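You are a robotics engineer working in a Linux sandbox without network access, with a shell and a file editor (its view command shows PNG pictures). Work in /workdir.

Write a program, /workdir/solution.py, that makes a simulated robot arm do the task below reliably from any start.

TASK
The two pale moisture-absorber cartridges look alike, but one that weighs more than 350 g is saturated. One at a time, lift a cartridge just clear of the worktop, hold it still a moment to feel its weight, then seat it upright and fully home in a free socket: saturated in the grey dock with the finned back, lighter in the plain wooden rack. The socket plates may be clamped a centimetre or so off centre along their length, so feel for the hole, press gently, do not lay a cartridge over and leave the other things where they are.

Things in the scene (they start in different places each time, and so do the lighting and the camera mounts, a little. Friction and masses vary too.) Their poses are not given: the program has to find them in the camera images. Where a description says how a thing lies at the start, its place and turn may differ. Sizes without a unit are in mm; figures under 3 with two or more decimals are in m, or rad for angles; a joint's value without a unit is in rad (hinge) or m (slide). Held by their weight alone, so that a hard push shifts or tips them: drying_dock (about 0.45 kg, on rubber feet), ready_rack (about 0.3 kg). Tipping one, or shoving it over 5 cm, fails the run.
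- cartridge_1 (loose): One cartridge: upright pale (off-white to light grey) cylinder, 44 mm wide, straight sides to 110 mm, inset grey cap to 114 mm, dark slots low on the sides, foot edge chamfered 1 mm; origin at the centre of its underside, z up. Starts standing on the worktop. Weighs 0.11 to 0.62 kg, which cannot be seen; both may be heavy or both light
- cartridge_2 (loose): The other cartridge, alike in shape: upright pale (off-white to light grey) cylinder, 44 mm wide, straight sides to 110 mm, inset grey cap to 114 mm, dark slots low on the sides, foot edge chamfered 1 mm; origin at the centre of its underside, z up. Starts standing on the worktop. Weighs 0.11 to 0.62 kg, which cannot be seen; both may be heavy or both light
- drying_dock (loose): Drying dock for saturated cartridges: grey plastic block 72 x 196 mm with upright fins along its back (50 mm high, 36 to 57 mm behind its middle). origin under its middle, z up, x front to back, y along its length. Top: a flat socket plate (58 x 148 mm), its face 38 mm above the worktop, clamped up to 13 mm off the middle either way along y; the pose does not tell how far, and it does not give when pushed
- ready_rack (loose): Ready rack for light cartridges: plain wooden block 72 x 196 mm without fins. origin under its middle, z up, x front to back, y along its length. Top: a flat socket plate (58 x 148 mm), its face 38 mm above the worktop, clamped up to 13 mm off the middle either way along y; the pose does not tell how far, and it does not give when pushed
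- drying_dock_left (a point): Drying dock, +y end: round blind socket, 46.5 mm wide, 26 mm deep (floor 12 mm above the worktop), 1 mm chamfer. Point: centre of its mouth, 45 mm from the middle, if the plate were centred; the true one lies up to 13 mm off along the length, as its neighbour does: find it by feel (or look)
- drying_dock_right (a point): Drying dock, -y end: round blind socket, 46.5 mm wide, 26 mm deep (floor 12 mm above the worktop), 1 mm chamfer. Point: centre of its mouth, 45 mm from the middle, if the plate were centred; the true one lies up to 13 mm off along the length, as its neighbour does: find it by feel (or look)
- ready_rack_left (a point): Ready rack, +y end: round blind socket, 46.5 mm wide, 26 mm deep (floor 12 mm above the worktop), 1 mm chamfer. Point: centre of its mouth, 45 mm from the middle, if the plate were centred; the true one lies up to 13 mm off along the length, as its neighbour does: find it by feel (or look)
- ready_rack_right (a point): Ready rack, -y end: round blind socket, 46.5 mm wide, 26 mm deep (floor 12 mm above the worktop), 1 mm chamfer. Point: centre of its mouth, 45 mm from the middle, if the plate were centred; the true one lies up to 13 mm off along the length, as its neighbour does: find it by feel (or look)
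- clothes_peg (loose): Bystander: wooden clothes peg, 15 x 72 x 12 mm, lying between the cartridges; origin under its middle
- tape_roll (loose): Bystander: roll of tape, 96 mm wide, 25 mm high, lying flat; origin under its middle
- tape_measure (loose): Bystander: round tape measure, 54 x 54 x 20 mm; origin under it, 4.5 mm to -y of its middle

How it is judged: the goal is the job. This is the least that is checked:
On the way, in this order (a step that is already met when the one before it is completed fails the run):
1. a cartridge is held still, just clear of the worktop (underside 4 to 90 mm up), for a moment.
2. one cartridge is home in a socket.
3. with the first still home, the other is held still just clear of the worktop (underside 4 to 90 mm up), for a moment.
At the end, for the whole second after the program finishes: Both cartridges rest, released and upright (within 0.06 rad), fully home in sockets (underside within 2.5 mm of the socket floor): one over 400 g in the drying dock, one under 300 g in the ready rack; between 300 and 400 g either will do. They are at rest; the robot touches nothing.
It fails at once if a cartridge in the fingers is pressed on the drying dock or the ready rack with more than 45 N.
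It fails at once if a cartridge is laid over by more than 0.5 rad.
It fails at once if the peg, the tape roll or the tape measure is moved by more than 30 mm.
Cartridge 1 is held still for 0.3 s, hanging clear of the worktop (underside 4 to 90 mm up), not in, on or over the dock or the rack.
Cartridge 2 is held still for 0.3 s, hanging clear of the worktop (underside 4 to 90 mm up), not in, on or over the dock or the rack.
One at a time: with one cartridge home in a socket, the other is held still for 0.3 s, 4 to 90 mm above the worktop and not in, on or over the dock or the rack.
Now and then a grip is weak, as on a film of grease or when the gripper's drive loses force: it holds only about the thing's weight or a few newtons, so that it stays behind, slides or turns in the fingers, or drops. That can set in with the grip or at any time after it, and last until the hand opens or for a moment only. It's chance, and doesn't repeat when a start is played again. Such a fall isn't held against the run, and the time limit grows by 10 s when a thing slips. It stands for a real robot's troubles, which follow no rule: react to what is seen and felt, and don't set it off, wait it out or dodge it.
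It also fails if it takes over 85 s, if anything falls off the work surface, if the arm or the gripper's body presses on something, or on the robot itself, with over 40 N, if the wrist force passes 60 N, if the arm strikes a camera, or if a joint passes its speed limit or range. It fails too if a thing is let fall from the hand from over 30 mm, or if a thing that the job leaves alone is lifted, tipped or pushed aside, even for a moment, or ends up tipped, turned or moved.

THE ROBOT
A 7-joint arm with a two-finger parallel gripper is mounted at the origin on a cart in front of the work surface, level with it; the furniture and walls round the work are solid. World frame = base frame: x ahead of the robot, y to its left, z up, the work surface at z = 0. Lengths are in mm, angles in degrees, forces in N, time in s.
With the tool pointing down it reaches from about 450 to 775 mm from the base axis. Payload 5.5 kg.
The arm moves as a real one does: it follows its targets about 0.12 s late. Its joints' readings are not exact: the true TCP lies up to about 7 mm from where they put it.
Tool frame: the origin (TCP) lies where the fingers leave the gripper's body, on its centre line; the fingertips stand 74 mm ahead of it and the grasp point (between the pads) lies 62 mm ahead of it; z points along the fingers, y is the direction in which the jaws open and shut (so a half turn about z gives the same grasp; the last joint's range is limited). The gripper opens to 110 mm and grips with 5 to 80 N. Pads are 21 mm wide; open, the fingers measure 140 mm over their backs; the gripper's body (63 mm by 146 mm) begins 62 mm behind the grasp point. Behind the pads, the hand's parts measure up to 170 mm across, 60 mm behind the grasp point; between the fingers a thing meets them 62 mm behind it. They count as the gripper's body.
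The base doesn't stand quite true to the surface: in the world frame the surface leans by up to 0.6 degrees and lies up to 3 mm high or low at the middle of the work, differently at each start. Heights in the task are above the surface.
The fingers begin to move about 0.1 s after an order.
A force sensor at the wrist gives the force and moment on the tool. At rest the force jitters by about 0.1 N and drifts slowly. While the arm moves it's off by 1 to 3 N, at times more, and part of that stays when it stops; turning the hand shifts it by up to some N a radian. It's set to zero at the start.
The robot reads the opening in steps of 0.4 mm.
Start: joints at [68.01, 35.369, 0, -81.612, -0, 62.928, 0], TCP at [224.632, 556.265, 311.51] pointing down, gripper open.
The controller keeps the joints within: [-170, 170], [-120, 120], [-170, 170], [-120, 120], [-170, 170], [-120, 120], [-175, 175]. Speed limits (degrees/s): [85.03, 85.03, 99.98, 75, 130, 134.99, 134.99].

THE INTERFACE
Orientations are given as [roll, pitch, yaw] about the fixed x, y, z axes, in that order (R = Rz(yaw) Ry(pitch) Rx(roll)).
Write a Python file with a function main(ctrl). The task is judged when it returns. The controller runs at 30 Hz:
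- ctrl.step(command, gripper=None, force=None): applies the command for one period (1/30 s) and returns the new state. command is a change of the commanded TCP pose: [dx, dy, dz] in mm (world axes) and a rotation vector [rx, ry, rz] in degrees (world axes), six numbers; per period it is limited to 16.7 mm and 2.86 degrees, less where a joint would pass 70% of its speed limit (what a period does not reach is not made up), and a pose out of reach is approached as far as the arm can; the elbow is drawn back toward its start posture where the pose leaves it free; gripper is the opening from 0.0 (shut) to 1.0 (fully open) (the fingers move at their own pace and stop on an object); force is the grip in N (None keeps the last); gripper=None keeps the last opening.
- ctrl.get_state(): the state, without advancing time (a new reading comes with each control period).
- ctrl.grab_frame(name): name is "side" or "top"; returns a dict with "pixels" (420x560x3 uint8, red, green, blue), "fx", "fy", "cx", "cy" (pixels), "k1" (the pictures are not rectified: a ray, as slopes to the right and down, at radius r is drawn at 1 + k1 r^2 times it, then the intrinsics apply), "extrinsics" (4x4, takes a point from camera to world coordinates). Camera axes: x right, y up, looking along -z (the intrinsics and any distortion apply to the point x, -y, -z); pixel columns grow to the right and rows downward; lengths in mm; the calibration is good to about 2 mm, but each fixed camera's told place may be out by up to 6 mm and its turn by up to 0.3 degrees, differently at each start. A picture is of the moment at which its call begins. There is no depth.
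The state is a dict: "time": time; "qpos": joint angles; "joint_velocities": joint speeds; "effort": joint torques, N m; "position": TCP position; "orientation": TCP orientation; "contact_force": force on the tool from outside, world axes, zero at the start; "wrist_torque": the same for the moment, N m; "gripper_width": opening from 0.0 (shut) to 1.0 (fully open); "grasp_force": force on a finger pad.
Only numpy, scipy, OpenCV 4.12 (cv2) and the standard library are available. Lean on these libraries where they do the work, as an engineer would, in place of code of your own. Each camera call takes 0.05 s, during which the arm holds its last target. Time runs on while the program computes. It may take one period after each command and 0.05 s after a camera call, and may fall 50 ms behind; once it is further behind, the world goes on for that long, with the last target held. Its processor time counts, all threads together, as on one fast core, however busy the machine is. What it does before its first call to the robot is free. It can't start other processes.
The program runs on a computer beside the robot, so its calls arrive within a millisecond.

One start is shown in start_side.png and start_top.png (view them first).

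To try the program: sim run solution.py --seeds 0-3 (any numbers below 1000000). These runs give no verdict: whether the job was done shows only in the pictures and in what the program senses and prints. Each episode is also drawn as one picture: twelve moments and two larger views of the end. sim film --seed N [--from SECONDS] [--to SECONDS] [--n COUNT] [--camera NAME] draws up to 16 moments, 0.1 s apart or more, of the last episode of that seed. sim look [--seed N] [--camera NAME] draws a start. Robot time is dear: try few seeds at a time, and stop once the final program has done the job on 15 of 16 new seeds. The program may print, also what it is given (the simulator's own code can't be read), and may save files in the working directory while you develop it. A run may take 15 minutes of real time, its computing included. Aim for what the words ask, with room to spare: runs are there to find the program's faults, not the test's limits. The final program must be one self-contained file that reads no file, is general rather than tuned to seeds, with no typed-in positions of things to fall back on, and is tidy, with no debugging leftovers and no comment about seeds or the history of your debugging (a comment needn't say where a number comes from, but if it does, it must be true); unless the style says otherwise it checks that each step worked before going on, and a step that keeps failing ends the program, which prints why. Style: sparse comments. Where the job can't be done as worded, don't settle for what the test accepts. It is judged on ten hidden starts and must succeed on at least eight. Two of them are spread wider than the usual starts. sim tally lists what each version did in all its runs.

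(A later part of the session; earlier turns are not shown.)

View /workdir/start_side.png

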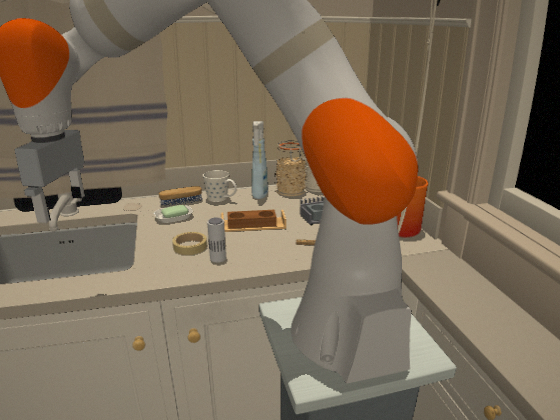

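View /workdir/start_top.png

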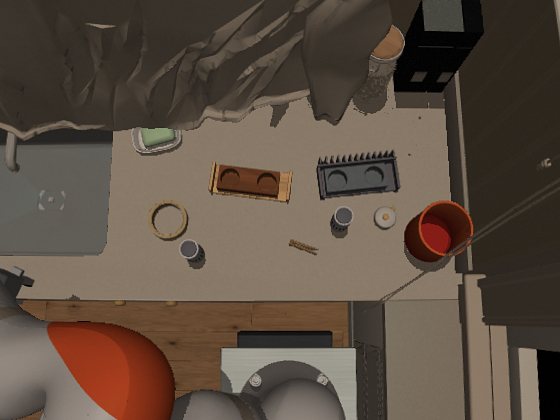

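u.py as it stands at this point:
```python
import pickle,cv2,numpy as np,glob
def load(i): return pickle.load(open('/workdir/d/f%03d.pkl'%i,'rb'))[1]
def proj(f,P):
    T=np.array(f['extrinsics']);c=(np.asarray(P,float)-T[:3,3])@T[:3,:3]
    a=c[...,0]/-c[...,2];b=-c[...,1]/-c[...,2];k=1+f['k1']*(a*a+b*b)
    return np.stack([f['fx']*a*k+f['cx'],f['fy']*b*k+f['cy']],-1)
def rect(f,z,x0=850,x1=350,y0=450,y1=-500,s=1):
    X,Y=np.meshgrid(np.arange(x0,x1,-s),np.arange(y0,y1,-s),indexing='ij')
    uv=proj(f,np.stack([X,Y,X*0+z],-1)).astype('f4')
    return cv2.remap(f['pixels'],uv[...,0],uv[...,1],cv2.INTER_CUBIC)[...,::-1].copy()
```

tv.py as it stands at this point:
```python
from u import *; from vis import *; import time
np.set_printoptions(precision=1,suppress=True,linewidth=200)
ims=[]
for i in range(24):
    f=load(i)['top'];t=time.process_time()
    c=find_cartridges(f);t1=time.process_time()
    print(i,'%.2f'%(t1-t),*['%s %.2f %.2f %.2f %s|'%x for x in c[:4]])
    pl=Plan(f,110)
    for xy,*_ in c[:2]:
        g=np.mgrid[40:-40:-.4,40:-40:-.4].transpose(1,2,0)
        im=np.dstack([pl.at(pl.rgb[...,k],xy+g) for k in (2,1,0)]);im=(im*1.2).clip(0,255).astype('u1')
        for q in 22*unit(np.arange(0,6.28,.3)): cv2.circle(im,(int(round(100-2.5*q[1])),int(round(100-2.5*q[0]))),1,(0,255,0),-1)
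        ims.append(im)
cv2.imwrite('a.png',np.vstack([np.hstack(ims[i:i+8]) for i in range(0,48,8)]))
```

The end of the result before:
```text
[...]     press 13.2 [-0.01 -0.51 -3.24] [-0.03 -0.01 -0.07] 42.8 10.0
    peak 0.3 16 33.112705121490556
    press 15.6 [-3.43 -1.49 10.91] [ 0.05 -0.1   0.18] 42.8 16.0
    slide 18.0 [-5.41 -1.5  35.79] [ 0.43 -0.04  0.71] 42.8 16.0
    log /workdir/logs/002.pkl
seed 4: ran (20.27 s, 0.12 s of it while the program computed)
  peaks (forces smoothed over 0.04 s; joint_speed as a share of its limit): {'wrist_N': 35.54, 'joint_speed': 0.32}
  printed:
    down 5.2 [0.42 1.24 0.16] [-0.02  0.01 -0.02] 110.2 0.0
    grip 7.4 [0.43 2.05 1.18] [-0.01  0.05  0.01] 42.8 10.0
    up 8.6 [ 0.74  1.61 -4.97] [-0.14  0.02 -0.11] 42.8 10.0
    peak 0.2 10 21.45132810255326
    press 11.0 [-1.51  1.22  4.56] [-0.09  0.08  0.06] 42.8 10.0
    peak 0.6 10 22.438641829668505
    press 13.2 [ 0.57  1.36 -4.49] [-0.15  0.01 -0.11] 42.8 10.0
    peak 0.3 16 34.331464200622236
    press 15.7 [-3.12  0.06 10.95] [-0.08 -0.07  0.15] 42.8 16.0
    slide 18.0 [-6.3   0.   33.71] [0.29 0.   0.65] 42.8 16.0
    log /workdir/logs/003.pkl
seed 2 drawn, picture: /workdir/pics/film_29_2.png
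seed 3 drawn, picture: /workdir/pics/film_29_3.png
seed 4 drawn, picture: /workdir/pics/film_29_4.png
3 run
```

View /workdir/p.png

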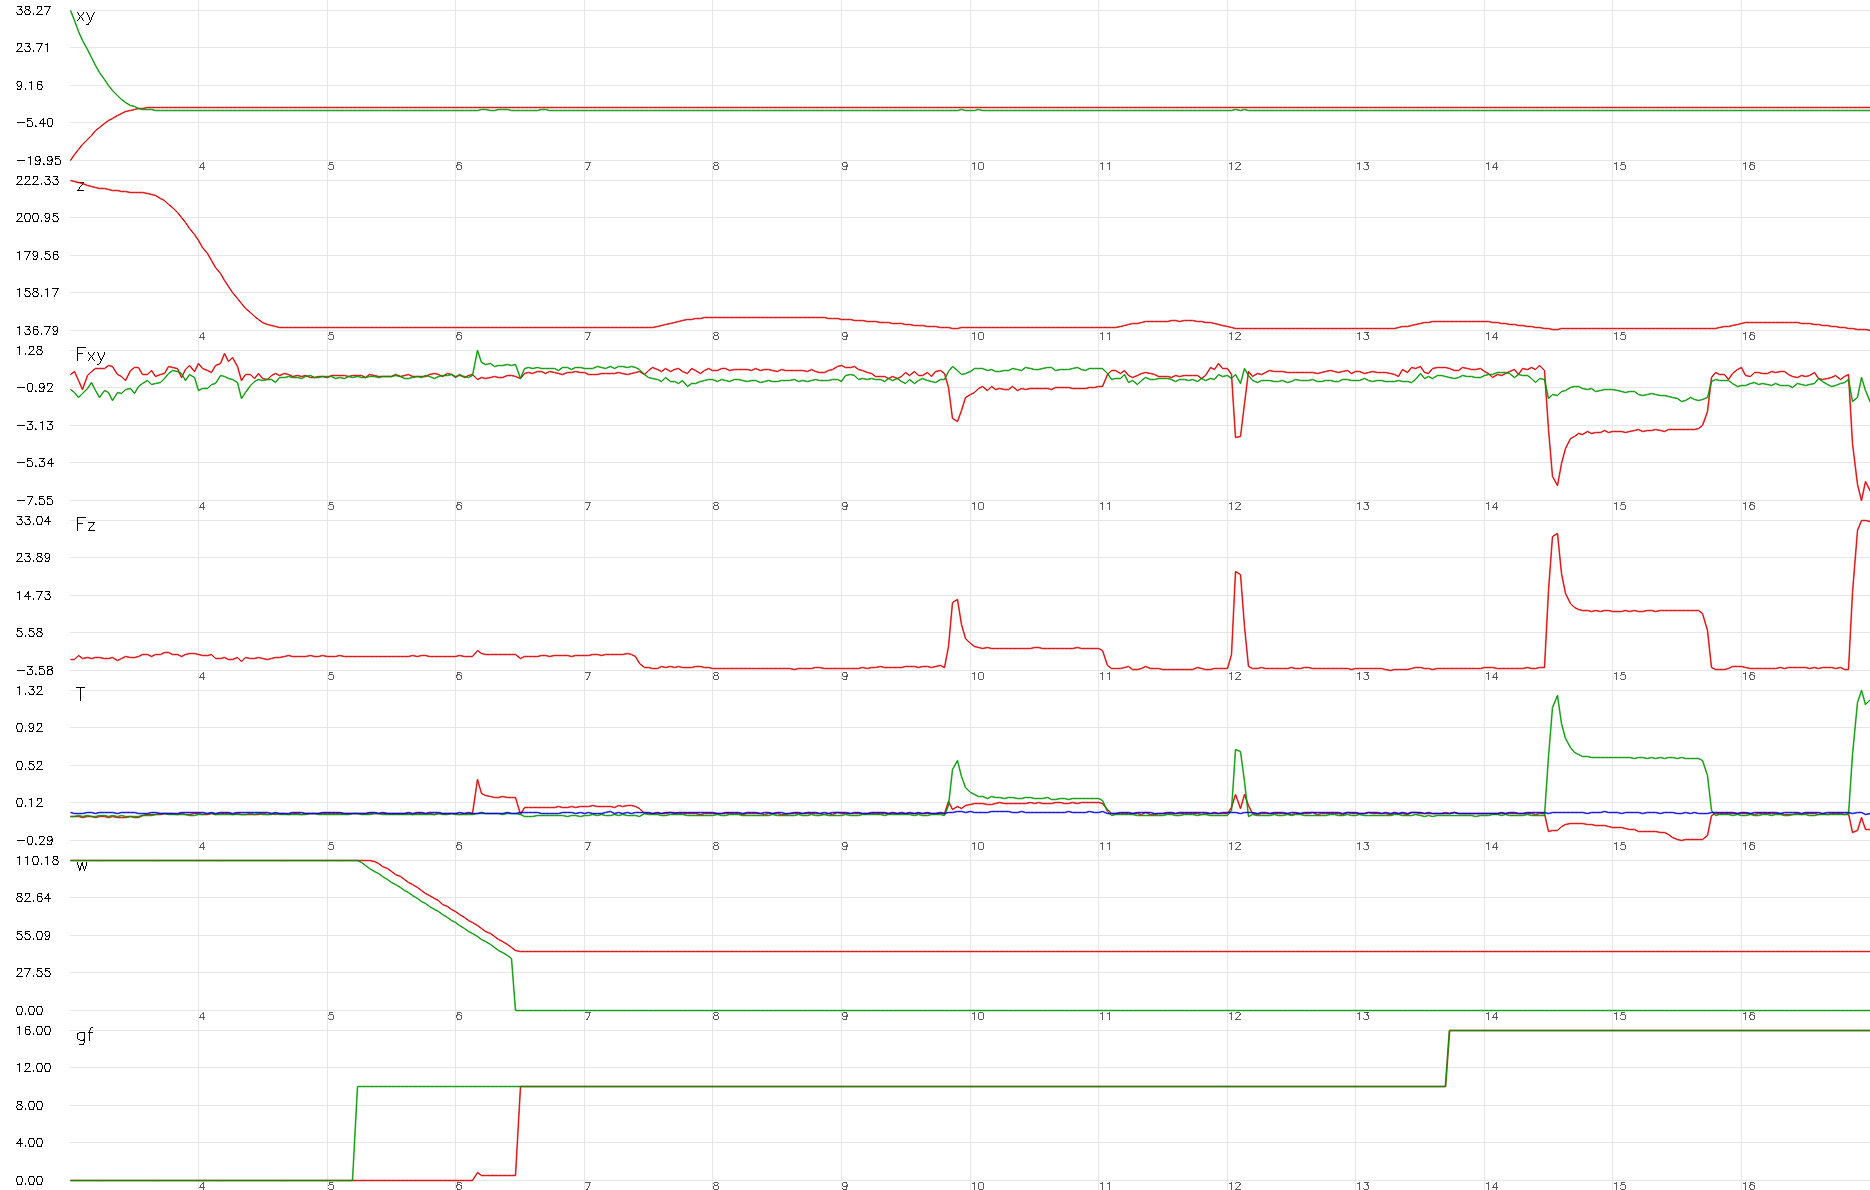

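```bash
cd /workdir; cat > solution.py <<'E'
"""Weigh two cartridges and seat each in the drying dock (heavy) or the ready rack (light).

Lengths are in mm, forces in N, moments in N m, headings in degrees (0: the jaws open along y).
"""
from collections import deque, namedtuple

import cv2
import numpy as np
from scipy import ndimage, optimize, special
from scipy.spatial.transform import Rotation

DT = 1 / 30
RADIUS, RIM_Z, CAP_Z = 22.0, 110.0, 114.0
PLATE_Z, FLOOR_Z, SOCKET_PITCH, MOUTH_RADIUS = 38.0, 12.0, 90.0, 23.75
PLATE_HALF = np.array([29.0, 74.0])
SATURATED_WEIGHT = 0.350 * 9.81
VIEW_X, VIEW_Y = (280.0, 820.0), (-450.0, 500.0)

FULL_OPENING = 110.0
HAND_HALF = np.array([32.0, 85.0])
MIN_REACH = 416.0
GRIP_Z = 136.0  # TCP above the underside of a held cartridge
SENSOR_Z = GRIP_Z + 80.0  # likewise the point that moments are taken about
HOVER_Z = 232.0
PARK = np.array([260.0, 450.0, 250.0])
WEIGH_HEIGHT, CARRY_HEIGHT, HOP_HEIGHT = 15.0, 62.0, 3.5
CARRY_GRIP = 15.0
PRESS = 7.0
BUMP_MOMENT = 0.4

Cartridge = namedtuple("Cartridge", "xy base socket")
Socket = namedtuple("Socket", "holder side")


class Failure(Exception):
    """The job cannot go on."""


class Setback(Exception):
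    """This try at a cartridge is over; look again and start afresh."""


def unit(angle):
    return np.stack([np.cos(angle), np.sin(angle)], -1)


def turn(degrees):
    c, s = unit(np.radians(degrees))
    return np.array([[c, -s], [s, c]])


def length(vectors):
    return np.linalg.norm(vectors, axis=-1)


def azimuth(point):
    return np.degrees(np.arctan2(point[1], point[0]))


def maximise(score, start, step):
    simplex = np.vstack([start, start + step * np.eye(len(start))])
    fit = optimize.minimize(lambda p: -score(p), start, method="Nelder-Mead",
                            options=dict(initial_simplex=simplex, xatol=0.03, fatol=1e-3))
    return fit.x, -fit.fun


def peaks(score, spacing, count):
    cells = np.argwhere(score == cv2.dilate(score, np.ones((spacing, spacing), np.uint8)))
    return cells[np.argsort(-score[tuple(cells.T)])[:count]]


class Plan:
    """A camera picture redrawn on the level plane at height z, one pixel to the millimetre."""

    def __init__(self, frame, z):
        pose = np.asarray(frame["extrinsics"], float)
        self.eye, self.z = pose[:3, 3], z
        self.origin = np.array([VIEW_X[0], VIEW_Y[0]])
        x, y = np.meshgrid(np.arange(*VIEW_X), np.arange(*VIEW_Y), indexing="ij")
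        local = (np.dstack([x, y, np.full_like(x, z)]) - self.eye) @ pose[:3, :3]
        right, down = -local[..., 0] / local[..., 2], local[..., 1] / local[..., 2]
        bend = 1 + frame["k1"] * (right**2 + down**2)
        u = (frame["fx"] * right * bend + frame["cx"]).astype(np.float32)
        v = (frame["fy"] * down * bend + frame["cy"]).astype(np.float32)
        self.rgb = cv2.remap(frame["pixels"].astype(np.float32), u, v, cv2.INTER_CUBIC).clip(1, 255)
        self.grey = cv2.GaussianBlur(self.rgb.mean(2), (0, 0), 0.8)
        self.log = np.log(self.grey + 10)
        slope = np.gradient(self.log)
        self.contrast = np.hypot(*slope)
        self.edges = [s / (self.contrast + 0.025) for s in slope]

    def at(self, image, points):
        index = np.moveaxis(np.asarray(points) - self.origin, -1, 0)
        return ndimage.map_coordinates(image, index, order=1, mode="nearest")

    def along(self, field, points, normals):
        return sum(self.at(image, points) * normals[:, k] for k, image in enumerate(field))

    def colour(self, points):
        return np.array([np.median(self.at(self.rgb[..., k], points)) for k in range(3)])

    def raised(self, xy, height):
        """Where a point drawn at xy really is if it lies `height` above the plane."""
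        return xy + (self.eye[:2] - xy) * height / (self.eye[2] - self.z)


def find_rims(plan):
    """Centres of up to two pale rims round even grey caps, on a plan at rim height."""
    inner, outer = 18.2, RADIUS + 0.3
    grid = np.mgrid[-25:26, -25:26]
    r = np.hypot(*grid) + 1e-6
    band = np.exp(-(r - inner) ** 2 / 2) - 0.5 * np.exp(-(r - outer) ** 2 / 2)
    votes = sum(cv2.filter2D(e, -1, (band * g / r).astype(np.float32)) for e, g in zip(plan.edges, grid))
    ring = unit(np.linspace(0, 2 * np.pi, 48, endpoint=False))
    found = []
    for start in peaks(votes, 31, 6) + plan.origin:
        lean = start - plan.raised(start, CAP_Z - RIM_Z)

        def match(xy):
            return np.mean(plan.along(plan.edges, xy + lean / 2 + inner * ring, ring)
                           - plan.along(plan.edges, xy + outer * ring, ring)) / 2

        xy, score = maximise(match, start, 1.0)
        cap = xy + lean + np.vstack([k * ring for k in (2, 6, 10, 14)])
        colour = plan.colour(cap)
        score -= 2 * max(0, np.ptp(colour) / colour.max() - 0.16) + max(0, plan.at(plan.log, cap).std() - 0.1)
        if score > 0.45:
            found.append((score, xy))
    return [xy for _, xy in sorted(found, key=lambda f: -f[0])[:2]]


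def plate_outline():
    """Points, dark-to-bright normals and weights of a plate's two mouths and front edge."""
    ring = unit(np.linspace(0, 2 * np.pi, 40, endpoint=False))
    mouths = [MOUTH_RADIUS * ring + [0, side * SOCKET_PITCH / 2] for side in (-1, 1)]
    far_wall = np.where(ring[:, 0] > -0.1, 1.0, 0.3)
    front = np.column_stack([np.full(30, -PLATE_HALF[0]), np.linspace(-70, 70, 30)])
    weight = np.concatenate([far_wall, far_wall, np.ones(30)])
    return np.vstack(mouths + [front]), np.vstack([ring, ring, np.tile([1.0, 0.0], (30, 1))]), weight / weight.sum()


def find_plates(plan):
    """Pose (x, y, heading) of each holder's socket plate, on a plan at plate height."""
    points, normals, weight = plate_outline()
    coarse = [cv2.resize(e, None, fx=0.5, fy=0.5, interpolation=cv2.INTER_AREA) for e in plan.edges]
    headings = np.arange(-45, 46, 3.0)
    votes = np.zeros((len(headings),) + coarse[0].shape, np.float32)
    for vote, heading in zip(votes, headings):
        cells = np.rint(points @ turn(heading).T / 2).astype(int) + 42
        for image, share in zip(coarse, turn(heading) @ normals.T):
            kernel = np.zeros((85, 85), np.float32)
            np.add.at(kernel, tuple(cells.T), share * weight)
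            vote += cv2.filter2D(image, -1, kernel)

    def match(pose, field):
        rotation = turn(pose[2]).T
        return weight @ plan.along(field, pose[:2] + points @ rotation, normals @ rotation)

    slope = np.gradient(plan.grey)
    face = np.mgrid[-20:21:5, -15:16:5].reshape(2, -1).T
    best, plates = {}, {}
    for row, col in peaks(votes.max(0), 15, 5):
        start = np.append(plan.origin + [2 * row + 0.5, 2 * col + 0.5], headings[votes[:, row, col].argmax()])
        pose, score = maximise(lambda p: match(p, plan.edges), start, 1.0)
        red, _, blue = plan.colour(pose[:2] + face @ turn(pose[2]).T)
        holder = "rack" if blue < 0.65 * red else "dock"
        if score > best.get(holder, 0.5):
            best[holder] = score
            plates[holder], _ = maximise(lambda p: match(p, slope), pose, 0.5)
    return plates


def find_bucket(plan):
    """Points of the tall red bucket, the one thing near the cartridges that reaches the hand's body."""
    red, green, blue = np.moveaxis(plan.rgb, -1, 0)
    mask = ((green < 0.45 * red) & (blue < 0.25 * red)).astype(np.uint8)
    mask = cv2.morphologyEx(mask, cv2.MORPH_OPEN, np.ones((25, 25), np.uint8))
    return np.argwhere(mask[::4, ::4]) * 4 + plan.origin


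def find_clutter(plan):
    """Mask of the places where a cartridge might not stand on bare worktop."""
    return cv2.dilate((plan.contrast > 0.06).astype(np.uint8), cv2.getStructuringElement(cv2.MORPH_ELLIPSE, (61, 61)))


class Arm:
    """Smooth moves of the commanded pose, tool pointing down."""

    def __init__(self, ctrl):
        self.ctrl = ctrl
        self.state = ctrl.get_state()
        self.target = np.array(self.state["position"], float)
        self.heading = self.state["orientation"][2] % 360 - 180
        self.rotation = Rotation.from_euler("xyz", self.state["orientation"], degrees=True)
        self.opening, self.grip = FULL_OPENING, CARRY_GRIP

    @property
    def position(self):
        return np.array(self.state["position"], float)

    @property
    def wrench(self):
        return np.concatenate([self.state["contact_force"], self.state["wrist_torque"]])

    @property
    def holding(self):
        return abs(self.state["gripper_width"] * FULL_OPENING - 2 * RADIUS + 1) < 3

    def tick(self, target=None):
        target = self.target if target is None else np.array(target, float)
        rotation = Rotation.from_euler("xyz", [180, 0, self.heading + 180], degrees=True)
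        command = np.concatenate([target - self.target, (rotation * self.rotation.inv()).as_rotvec(degrees=True)])
        self.state = self.ctrl.step(command, gripper=self.opening / FULL_OPENING, force=self.grip)
        self.target, self.rotation = target, rotation

    def rest(self, seconds):
        """Hold still and return the mean wrench."""
        readings = []
        for _ in range(round(seconds / DT)):
            self.tick()
            readings.append(self.wrench)
        return np.mean(readings, 0)

    def follow(self, path, speed, heading=None, accel=900.0, stop=None):
        """Run along the points of `path`; False if `stop` ended the move early."""
        distance = np.concatenate([[0], np.cumsum(length(np.diff(path, axis=0)))])
        first = self.heading
        swing = 0.0 if heading is None else heading - first
        wrist = max(abs(swing), abs(swing - azimuth(path[-1]) + azimuth(path[0])))
        seconds = np.pi / 2 * max(distance[-1] / speed, wrist / 80, np.sqrt(2 * distance[-1] / accel))
        for share in (1 - np.cos(np.linspace(0, np.pi, int(seconds / DT) + 3)[1:])) / 2:
            self.heading = first + share * swing
            self.tick([np.interp(share * distance[-1], distance, axis) for axis in path.T])
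            if stop and stop():
                return False
        return True

    def move(self, goal, speed, **options):
        return self.follow(np.array([self.target, goal], float), speed, **options)

    def move_z(self, z, speed, **options):
        return self.move([*self.target[:2], z], speed, **options)

    def travel(self, goal, heading):
        """Swing the empty hand round the base to `goal`, and make sure it got there."""
        ends = [[length(p[:2]), np.radians(azimuth(p)), p[2]] for p in (self.target, np.asarray(goal))]
        reach, angle, z = np.linspace(*ends, 60).T
        self.follow(np.column_stack([reach[:, None] * unit(angle), z]), 380, heading)
        for _ in range(3):
            self.rest(0.3)
            if length(self.position - goal) < 1.0:
                return
            self.target = self.position
            self.move(goal, 100)
        raise Failure(f"the arm cannot reach {np.round(goal)}")

    def set_jaws(self, opening, speed):
        for self.opening in np.linspace(self.opening, opening, int(abs(opening - self.opening) / speed / DT) + 2):
            self.tick()

    def clasp(self, grip):
        self.grip = grip
        self.set_jaws(2 * RADIUS - 6, 70)
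        self.opening = 0.0
        self.rest(0.3)
        return self.holding

    def release(self, opening):
        self.opening = 2 * RADIUS - 2
        self.set_jaws(opening, 90)
        self.rest(0.2)

    def withdraw(self):
        self.move_z(max(HOVER_Z, self.target[2]), 200)

    def feel_down(self, free, speed, lowest):
        """Sink, giving way sideways, until the cartridge bears on something.

        Returns the bearing wrench relative to `free`, or None if `lowest` is reached first.
        """
        recent = deque(maxlen=12)
        while self.target[2] > lowest:
            if not self.holding:
                raise Setback("the cartridge left the fingers")
            load = self.wrench - free
            sideways = length(load[:2])
            give = load[:2] / max(sideways, 1e-6) * np.clip(0.025 * (sideways - 0.7), 0, 0.15)
            if load[2] > 1.2:
                recent.append(np.append(load, self.target[2]))
                sink = 0.004 * (PRESS - load[2])
            else:
                recent.clear()
                sink = speed * DT
            if len(recent) == recent.maxlen and recent[0][-1] - self.target[2] < 0.3:
                loads = np.array(recent)[-5:, :6]
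                if length(loads[:, :2].mean(0)) < 1.5 or abs(load[2] - recent[0][2]) < 0.5:
                    return loads.mean(0)
            self.tick(self.target + [*give, -sink])
        return None


class HoleSearch:
    """Belief about where the socket is, narrowed by each touch that misses it."""

    CAPTURE = 2.6

    def __init__(self, xy):
        offsets = np.moveaxis(np.mgrid[-16:16.1:0.5, -16:16.1:0.5], 0, -1)
        self.grid = xy + offsets
        self.belief = (1 + (length(offsets) / 4) ** 2) ** -2

    def missed(self, xy, load):
        """Note a touch on the plate at xy and return the best place to try next."""
        self.belief *= special.expit((length(self.grid - xy) - self.CAPTURE) / 0.3) + 1e-3
        force, moment = load[:3], 1000 * load[3:]
        bearing = (np.array([-moment[1], moment[0]]) - SENSOR_Z * force[:2]) / force[2]
        if force[2] > PRESS / 2 and 10 < length(bearing) < 35:
            # The foot bears on the plate, so that point of it lies outside the mouth.
            foot = xy + (RADIUS - 1) * bearing / length(bearing)
            self.belief *= special.expit((length(self.grid - foot) - MOUTH_RADIUS) / 0.8) + 0.05
        disc = (np.hypot(*np.mgrid[-5:6, -5:6]) / 2 <= self.CAPTURE).astype(float)
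        chance = ndimage.convolve(self.belief, disc, mode="constant") * (length(self.grid - xy) > 3)
        return self.grid[np.unravel_index(chance.argmax(), chance.shape)]


class Job:
    def __init__(self, ctrl):
        self.ctrl, self.arm = ctrl, Arm(ctrl)
        self.plates = {}
        self.ties = []  # (camera xy, hand xy) of places known to both
        self.filled = set()
        self.bound_for = None
        self.look()
        if len(self.plates) < 2 or len(self.cartridges) < 2:
            raise Failure(f"saw {len(self.cartridges)} cartridge(s) and the holder(s) {sorted(self.plates)}")
        self.bucket = find_bucket(self.plan)

    def look(self):
        frame = self.ctrl.grab_frame("top")
        for holder, pose in find_plates(Plan(frame, PLATE_Z)).items():
            if holder not in self.plates or 2.5 < length(pose - self.plates[holder]) < 40:
                self.plates[holder] = pose
        self.plan = Plan(frame, RIM_Z)
        self.cartridges = [self.footing(xy) for xy in find_rims(self.plan)]
        self.floor = Plan(frame, 0.0)
        self.clutter = find_clutter(self.floor)

    def step_back_and_look(self):
        self.arm.withdraw()
        self.arm.travel(PARK, self.arm.heading)
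        self.look()

    def sockets(self):
        return [Socket(holder, side) for holder in self.plates for side in (-1, 1)]

    def socket_xy(self, socket):
        pose = self.plates[socket.holder]
        return pose[:2] + turn(pose[2]) @ [0, socket.side * SOCKET_PITCH / 2]

    def over_plate(self, xy):
        return any(np.all(abs((xy - p[:2]) @ turn(p[2])) < PLATE_HALF + 4) for p in self.plates.values())

    def footing(self, rim):
        """Work out from its rim whether a cartridge is in a socket, on a plate or on the worktop."""
        seated, perched = self.plan.raised(rim, FLOOR_Z), self.plan.raised(rim, PLATE_Z)
        for socket in self.sockets():
            if length(seated - self.socket_xy(socket)) < 4.5:
                return Cartridge(seated, FLOOR_Z, socket)
        return Cartridge(perched, PLATE_Z, None) if self.over_plate(perched) else Cartridge(rim, 0.0, None)

    def offset(self, xy):
        """What to add to a place seen by the camera to bring the hand there."""
        if not self.ties:
            return np.zeros(2)
        seen, reached = np.moveaxis(np.array(self.ties), 1, 0)
        return np.average(reached - seen, axis=0, weights=1 / (length(seen - xy) ** 2 + 20**2))

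    def neighbours(self, cartridge):
        standing = [c.xy for c in self.cartridges if c is not cartridge]
        return np.reshape(standing + [self.socket_xy(s) for s in self.filled], (-1, 2))

    def clear_heading(self, cartridge):
        """The heading nearest 0 that keeps the hand well away from tall things."""
        ring = RADIUS * unit(np.linspace(0, 2 * np.pi, 16))
        tall = np.vstack([self.bucket] + [xy + ring for xy in self.neighbours(cartridge)]) - cartridge.xy

        def merit(heading):
            gaps = length(np.maximum(abs(tall @ turn(heading)) - HAND_HALF, 0))
            return gaps.min(initial=30.0) - 0.02 * abs(heading)

        return max(np.arange(-90, 90, 5.0), key=merit)

    def straddle(self, cartridge, heading, opening):
        arm = self.arm
        xy = cartridge.xy + self.offset(cartridge.xy)
        xy *= max(1, MIN_REACH / length(xy))
        arm.opening = opening
        arm.travel([*xy, HOVER_Z + cartridge.base], heading)
        free = arm.wrench
        if not arm.move_z(GRIP_Z + cartridge.base, 110, stop=lambda: length((arm.wrench - free)[:3]) > 9):
            arm.withdraw()
            raise Setback("the hand met something on its way down")
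        arm.rest(0.25)

    def register(self, cartridge):
        """Centre a cartridge in the hand with two crossed grips, then see where the camera puts it."""
        arm = self.arm
        tangent = azimuth(cartridge.xy)
        self.straddle(cartridge, tangent + 90, 100)
        for heading, opening in ((tangent + 90, 84), (tangent, 70)):
            arm.move(arm.target, 100, heading=heading)
            gripped = arm.clasp(30.0)
            centre = arm.position[:2]
            arm.release(opening)
            if not gripped:
                raise Setback("the jaws did not close on the cartridge")
        self.step_back_and_look()
        seen = [c.xy for c in self.cartridges if length(c.xy - cartridge.xy) < 30]
        if not seen:
            raise Setback("the cartridge is not where the hand left it")
        self.ties.append((seen[0], centre))

    def lift_and_feel(self, base):
        """Grip, lift just clear and return the weight, or None if the cartridge does not hang firmly."""
        arm = self.arm
        empty = arm.rest(0.4)[2]
        if not arm.clasp(CARRY_GRIP):
            arm.release(70)
            raise Setback("the jaws did not close on the cartridge")
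        readings = []
        # A cartridge that has slid in the fingers touches down again at the second, lower height.
        for height, seconds in ((WEIGH_HEIGHT, 0.5), (5.0, 0.3)):
            arm.move_z(GRIP_Z + base + height, 25)
            arm.rest(0.25)
            readings.append(empty - arm.rest(seconds)[2])
        firm = arm.holding and arm.state["grasp_force"] > 0.7 * CARRY_GRIP
        return np.mean(readings) if firm and min(readings) > 0.5 and np.ptp(readings) < 0.9 else None

    def weigh(self, base):
        """Return the weight with the cartridge left hanging; close calls are weighed up to three times."""
        arm = self.arm
        weights = []
        for _ in range(5):
            weight = self.lift_and_feel(base)
            if weight is None:
                print("the cartridge slipped while being weighed; gripping again")
            else:
                weights.append(weight)
                if len(weights) == 3 or abs(np.mean(weights) - SATURATED_WEIGHT) > 0.5 / np.sqrt(len(weights)):
                    return np.mean(weights)
                arm.move_z(GRIP_Z + base + 0.5, 15)
                arm.rest(0.15)
            arm.release(60)
            arm.move_z(GRIP_Z + base, 30)
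            arm.rest(0.15)
        raise Setback("the cartridge keeps slipping")

    def route(self, start, goal, avoid):
        """The cheapest smooth curve: short, in reach, clear of `avoid`, mostly over bare worktop."""
        bends = (start + goal) / 2 + np.mgrid[-240:241:20, -240:241:20].reshape(2, -1).T
        t = np.linspace(0, 1, 60)[:, None]
        curves = (1 - t) ** 2 * start + 2 * t * (1 - t) * bends[:, None] + t**2 * goal
        reach = length(curves)
        toll = 1 + 2.0 * self.floor.at(self.clutter, curves)
        toll += 5 * np.maximum(0, np.maximum(MIN_REACH + 12 - reach, curves[..., 0] - max(start[0], goal[0]) - 10))
        for xy in avoid:
            toll += 0.2 * np.maximum(0, 85 - length(curves - xy)) ** 2
        costs = (toll[:, 1:] * length(np.diff(curves, axis=1))).sum(1)
        return costs.min(), curves[costs.argmin()]

    def carry(self, curve, heading, height):
        arm = self.arm
        shift = np.linspace(arm.target[:2] - curve[0], self.offset(curve[-1]), len(curve))
        path = np.column_stack([curve + shift, np.full(len(curve), GRIP_Z + height)])
        free = arm.wrench

        def progress():
            return length(path[:, :2] - arm.position[:2]).argmin()

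        def trouble():
            if not arm.holding:
                return True
            weak = arm.state["grasp_force"] < 0.6 * arm.grip
            bumped = length((arm.wrench - free)[3:5]) > BUMP_MOMENT
            return (weak or bumped) and not self.over_plate(curve[progress()])

        if arm.move(path[0], 110, stop=trouble) and arm.follow(path, 200, heading, accel=450, stop=trouble):
            arm.rest(0.25)
            if arm.holding:
                return
        arm.rest(0.15)
        if arm.holding:
            here = progress()
            bare = np.flatnonzero(self.floor.at(self.clutter, curve[:here + 1]) == 0).max(initial=0)
            back = np.vstack([arm.target, path[bare:here + 1][::-1]])
            back[:, 2] = arm.target[2]
            arm.follow(back, 100, stop=lambda: not arm.holding)
            arm.grip = 8.0
            arm.feel_down(arm.rest(0.1), 40, GRIP_Z - 6)
        raise Setback("the cartridge slipped on the way")

    def retake(self, z, free, weight):
        """Slide the fingers down a cartridge that has sunk in them, and grip afresh if they hold weakly."""
        arm = self.arm
        print("the cartridge slipped at the socket; taking it again")
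        loads = [0.0]
        arm.move_z(z, 30, stop=lambda: loads.append((arm.wrench - free)[2]))
        if np.percentile(loads, 75) - weight < 1.3 * arm.grip:
            for arm.opening, seconds in ((2 * RADIUS + 6, 0.13), (0.0, 0.3)):
                arm.rest(seconds)

    def seat(self, weight):
        """Feel for the hole under the cartridge and press it gently home."""
        arm = self.arm
        # So light a grip lets the cartridge slide in the fingers before it can be pressed hard.
        arm.grip = max(6.0, 1.4 * weight)
        free = arm.rest(0.2)
        search = HoleSearch(arm.target[:2])
        level, doubt = GRIP_Z + PLATE_Z, 9.0
        load = arm.feel_down(free, 25, level + 7)
        for _ in range(20):
            if load is None:
                load = arm.feel_down(free, 7, level - doubt - 2)
            if load is None:
                break
            xy = arm.position[:2]
            if arm.position[2] > level + doubt:
                self.retake(level, free, weight)
                goal = xy
            else:
                level, doubt = arm.position[2], 2.5
                goal = search.missed(xy, load)
            arm.move_z(level + HOP_HEIGHT, 25)
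            arm.rest(0.1)
            walled = not arm.move([*goal, arm.target[2]], 15,
                                  stop=lambda: length((arm.wrench - free)[3:5]) > BUMP_MOMENT)
            if walled:
                # Walls all round the lifted foot: what it stood on was the socket's floor.
                arm.move([*xy, arm.target[2]], 15)
                break
            arm.rest(0.1)
            load = None
        else:
            raise Failure("the hole was not found by feel")
        floor = level - PLATE_Z + FLOOR_Z
        if arm.feel_down(free, 18, floor + doubt) is None and arm.feel_down(free, 7, floor - doubt - 3) is None:
            raise Failure("the cartridge met no floor in the socket")

    def transfer(self, cartridge):
        arm = self.arm
        self.straddle(cartridge, self.clear_heading(cartridge), 76)
        weight = self.weigh(cartridge.base)
        self.bound_for = holder = "dock" if weight > SATURATED_WEIGHT else "rack"
        print(f"cartridge weighs {weight / 9.81 * 1000:.0f} g: to the {holder}")
        routes = {s: self.route(cartridge.xy, self.socket_xy(s), self.neighbours(cartridge))
                  for s in self.sockets() if s.holder == holder and s not in self.filled}
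        socket = min(routes, key=lambda s: routes[s][0])
        try:
            self.carry(routes[socket][1], self.plates[holder][2], CARRY_HEIGHT)
            self.seat(weight)
        except Setback:
            arm.release(66)
            raise
        reached = arm.position[:2]
        arm.release(58)
        self.step_back_and_look()
        if any(c.socket is None and length(c.xy - self.socket_xy(socket)) < 40 for c in self.cartridges):
            print("the cartridge is not home")
            return
        self.filled.add(socket)
        self.ties.append((self.socket_xy(socket), reached))

    def run(self):
        setbacks = 0
        last = self.arm.position[:2]
        for _ in range(8):
            self.filled |= {c.socket for c in self.cartridges if c.socket and c.socket.holder == self.bound_for}
            waiting = [c for c in self.cartridges if c.socket not in self.filled]
            if len(self.filled) == 2 and not waiting:
                return
            if not waiting:
                raise Failure("a cartridge is neither home nor to be seen upright")
            cartridge = min(waiting, key=lambda c: length(c.xy - last))
            try:
                (self.transfer if self.ties else self.register)(cartridge)
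            except Setback as setback:
                setbacks += 1
                print(f"setback: {setback}")
                last = self.arm.position[:2]
                self.step_back_and_look()
                if setbacks > 3:
                    raise Failure(f"too many setbacks, the last: {setback}") from None
        raise Failure("the cartridges will not stay home")


def main(ctrl):
    try:
        Job(ctrl).run()
        print("both cartridges are home")
    except Failure as failure:
        print(f"stopped: {failure}")
E
cat > dbg.txt <<'E'


np.set_printoptions(precision=1, suppress=True)
def _wrap(cls, name, after):
    f = getattr(cls, name)
    def g(s, *a, **k):
        r = f(s, *a, **k); after(s, r, *a); return r
    setattr(cls, name, g)
_wrap(Job, 'look', lambda s, r: print('  t%.1f look' % s.ctrl.get_state()['time'], [(c.xy, c.base, c.socket and (c.socket[0], c.xy - s.socket_xy(c.socket))) for c in s.cartridges], 'off', [b - a for a, b in s.ties]))
_wrap(Job, 'lift_and_feel', lambda s, r, b: print('  t%.1f w' % s.arm.state['time'], r))
_wrap(Job, 'carry', lambda s, r, c, *a: (setattr(s, 'aim', s.arm.target[:2].copy()), print('  t%.1f carried' % s.arm.state['time'], c[-1])))
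_wrap(Job, 'seat', lambda s, r, w: print('  t%.1f seated z %.1f' % (s.arm.state['time'], s.arm.position[2] - GRIP_Z), 'moved', s.arm.position[:2] - s.aim))
_wrap(HoleSearch, 'missed', lambda s, r, xy, l: print('   miss', xy - s.grid[32, 32], l[:3], 'bearing', (np.array([-l[4], l[3]]) * 1000 - SENSOR_Z * l[:2]) / l[2], 'next', r - s.grid[32, 32]))
E
cat > tv.py <<'E'
from u import *; from solution import *; import time
np.set_printoptions(precision=1,suppress=True,linewidth=200)
ims=[]
for i in range(24):
    f=load(i)['top'];t=time.process_time()
    pl=Plan(f,110);c=find_rims(pl);p=find_plates(Plan(f,38));b=find_bucket(pl);cl=find_clutter(Plan(f,0))
    print(i,'%.2f'%(time.process_time()-t),c,p,len(b),b.min(0),b.max(0))
    im=pl.rgb[...,::-1].astype('u1').copy();im[cl>0,0]+=50
    for q in (b-pl.origin).astype(int): im[q[0]:q[0]+2,q[1]:q[1]+2]=(0,255,0)
    ims.append(cv2.resize(im[::-1,::-1],None,fx=.5,fy=.5,interpolation=cv2.INTER_AREA))
cv2.imwrite('a.png',np.vstack([np.hstack(ims[i:i+4]) for i in range(0,24,4)]))
E
python3 tv.py
```

View /workdir/a.png

```text
0 0.61 [array([465.8,  16.3]), array([524.7, 268.5])] {'dock': array([628.7, 103.7, -11.3]), 'rack': array([ 580.2, -143.9,    5. ])} 778 [ 360. -414.] [ 472. -262.]
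1 0.59 [array([523.3, 199.7]), array([ 519.7, -135.5])] {'dock': array([ 639.5, -242.8,   10.4]), 'rack': array([663.3, 116.4,  -2.2])} 838 [ 344. -406.] [ 472. -258.]
2 0.58 [array([435.9, -91.4]), array([492.9,  44.9])] {'dock': array([ 604.3, -124.6,    1.9]), 'rack': array([469.9, 209.8,  -7.7])} 661 [ 364. -410.] [ 468. -266.]
3 0.61 [array([418.7, 141.7]), array([ 476.4, -125.6])] {'rack': array([569.6, -92.6, -10.4]), 'dock': array([614. , 141.6,  -9.5])} 768 [ 368. -410.] [ 480. -262.]
4 0.60 [array([419.5, 188.3]), array([419.4, -65.8])] {'dock': array([ 552.5, -209.7,   -5.1]), 'rack': array([616.1, 107.5, -10.8])} 659 [ 364. -410.] [ 468. -262.]
5 0.62 [array([545. , -35.1]), array([ 546.7, -210.6])] {'rack': array([ 652.9, -225.1,   -3.5]), 'dock': array([574. , 135.7,  -2.8])} 144 [ 372. -358.] [ 420. -310.]
6 0.62 [array([499.6,  44.4]), array([ 424.9, -139.7])] {'dock': array([603.3, 151.7,  -9.9]), 'rack': array([ 644.2, -139.3,   -7.6])} 754 [ 352. -410.] [ 464. -258.]
7 0.58 [array([444.9,  18. ]), array([437.1, 181.3])] {'dock': array([ 606.7, -233.5,   -6.3]), 'rack': array([664.4,  71.8,   7.6])} 645 [ 364. -406.] [ 472. -262.]
8 0.56 [array([485.7, 176.4]), array([ 453.3, -105.2])] {'dock': array([641.4, 130.9,   6.4]), 'rack': array([ 565.4, -177.3,   -3. ])} 764 [ 356. -414.] [ 472. -266.]
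9 0.55 [array([421.8, 152.8]), array([489.7, -81.5])] {'dock': array([640.2,  72.1,  -8.1]), 'rack': array([ 595.6, -202.5,    7.7])} 702 [ 364. -414.] [ 476. -298.]
10 0.55 [array([432.6,  46. ]), array([485.9, -75.1])] {'rack': array([585.2, 191.1,   9.5]), 'dock': array([ 644.6, -102.5,    6.3])} 691 [ 360. -406.] [ 480. -270.]
11 0.54 [array([455.2, 236.6]), array([432.7,  -9.3])] {'dock': array([581.4, 106.4, -10.6]), 'rack': array([ 642.1, -135.7,   -8.8])} 794 [ 352. -410.] [ 468. -262.]
12 0.55 [array([540.9, 140.5]), array([ 488.9, -116.3])] {'dock': array([ 569.5, -203.4,   -7.5]), 'rack': array([673.1, 114.9,  -9. ])} 642 [ 360. -402.] [ 468. -262.]
13 0.56 [array([501.8, 204.2]), array([ 396.6, -156.2])] {'rack': array([654.5, 102.9,   5.3]), 'dock': array([ 527.9, -217.4,    8.5])} 822 [ 348. -402.] [ 476. -258.]
14 0.60 [array([456.5,  38.6]), array([ 432.4, -168.9])] {'dock': array([ 651.6, -158.5,   -5.5]), 'rack': array([660.9,  85.7, -11.9])} 212 [ 380. -350.] [ 448. -298.]
15 0.61 [array([419.7, 168.2]), array([ 528.3, -180.9])] {'dock': array([636.7, 124.3, -10.5]), 'rack': array([ 620.6, -222.4,   -3.6])} 73 [ 388. -326.] [ 424. -298.]
16 0.58 [array([540.7, 194.4]), array([484.4, -75.5])] {'rack': array([635.2,  31.2,   8.2]), 'dock': array([ 644.7, -224. ,   -3.2])} 663 [ 360. -414.] [ 468. -270.]
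17 0.58 [array([ 430.3, -206.1]), array([469.1,  76.1])] {'dock': array([576.5, 130.9,  -3.2]), 'rack': array([ 531.3, -131.8,    2.4])} 180 [ 360. -358.] [ 416. -302.]
18 0.63 [array([360.7, 234.5]), array([475.2, -45.5])] {'dock': array([ 560.4, -256.2,   -9.7]), 'rack': array([552.2, 126.2,   1.7])} 751 [ 356. -398.] [ 476. -262.]
19 0.60 [array([519.9, 121.5]), array([ 530.7, -141.7])] {'dock': array([ 643.3, -101.6,  -10.1]), 'rack': array([523.9, 301.5,   0.7])} 777 [ 356. -406.] [ 476. -258.]
Traceback (most recent call last):
  File "/workdir/tv.py", line 7, in <module>
    print(i,'%.2f'%(time.process_time()-t),c,p,len(b),b.min(0),b.max(0))
                                                      ~~~~~^^^
ValueError: zero-size array to reduction operation minimum which has no identity
```

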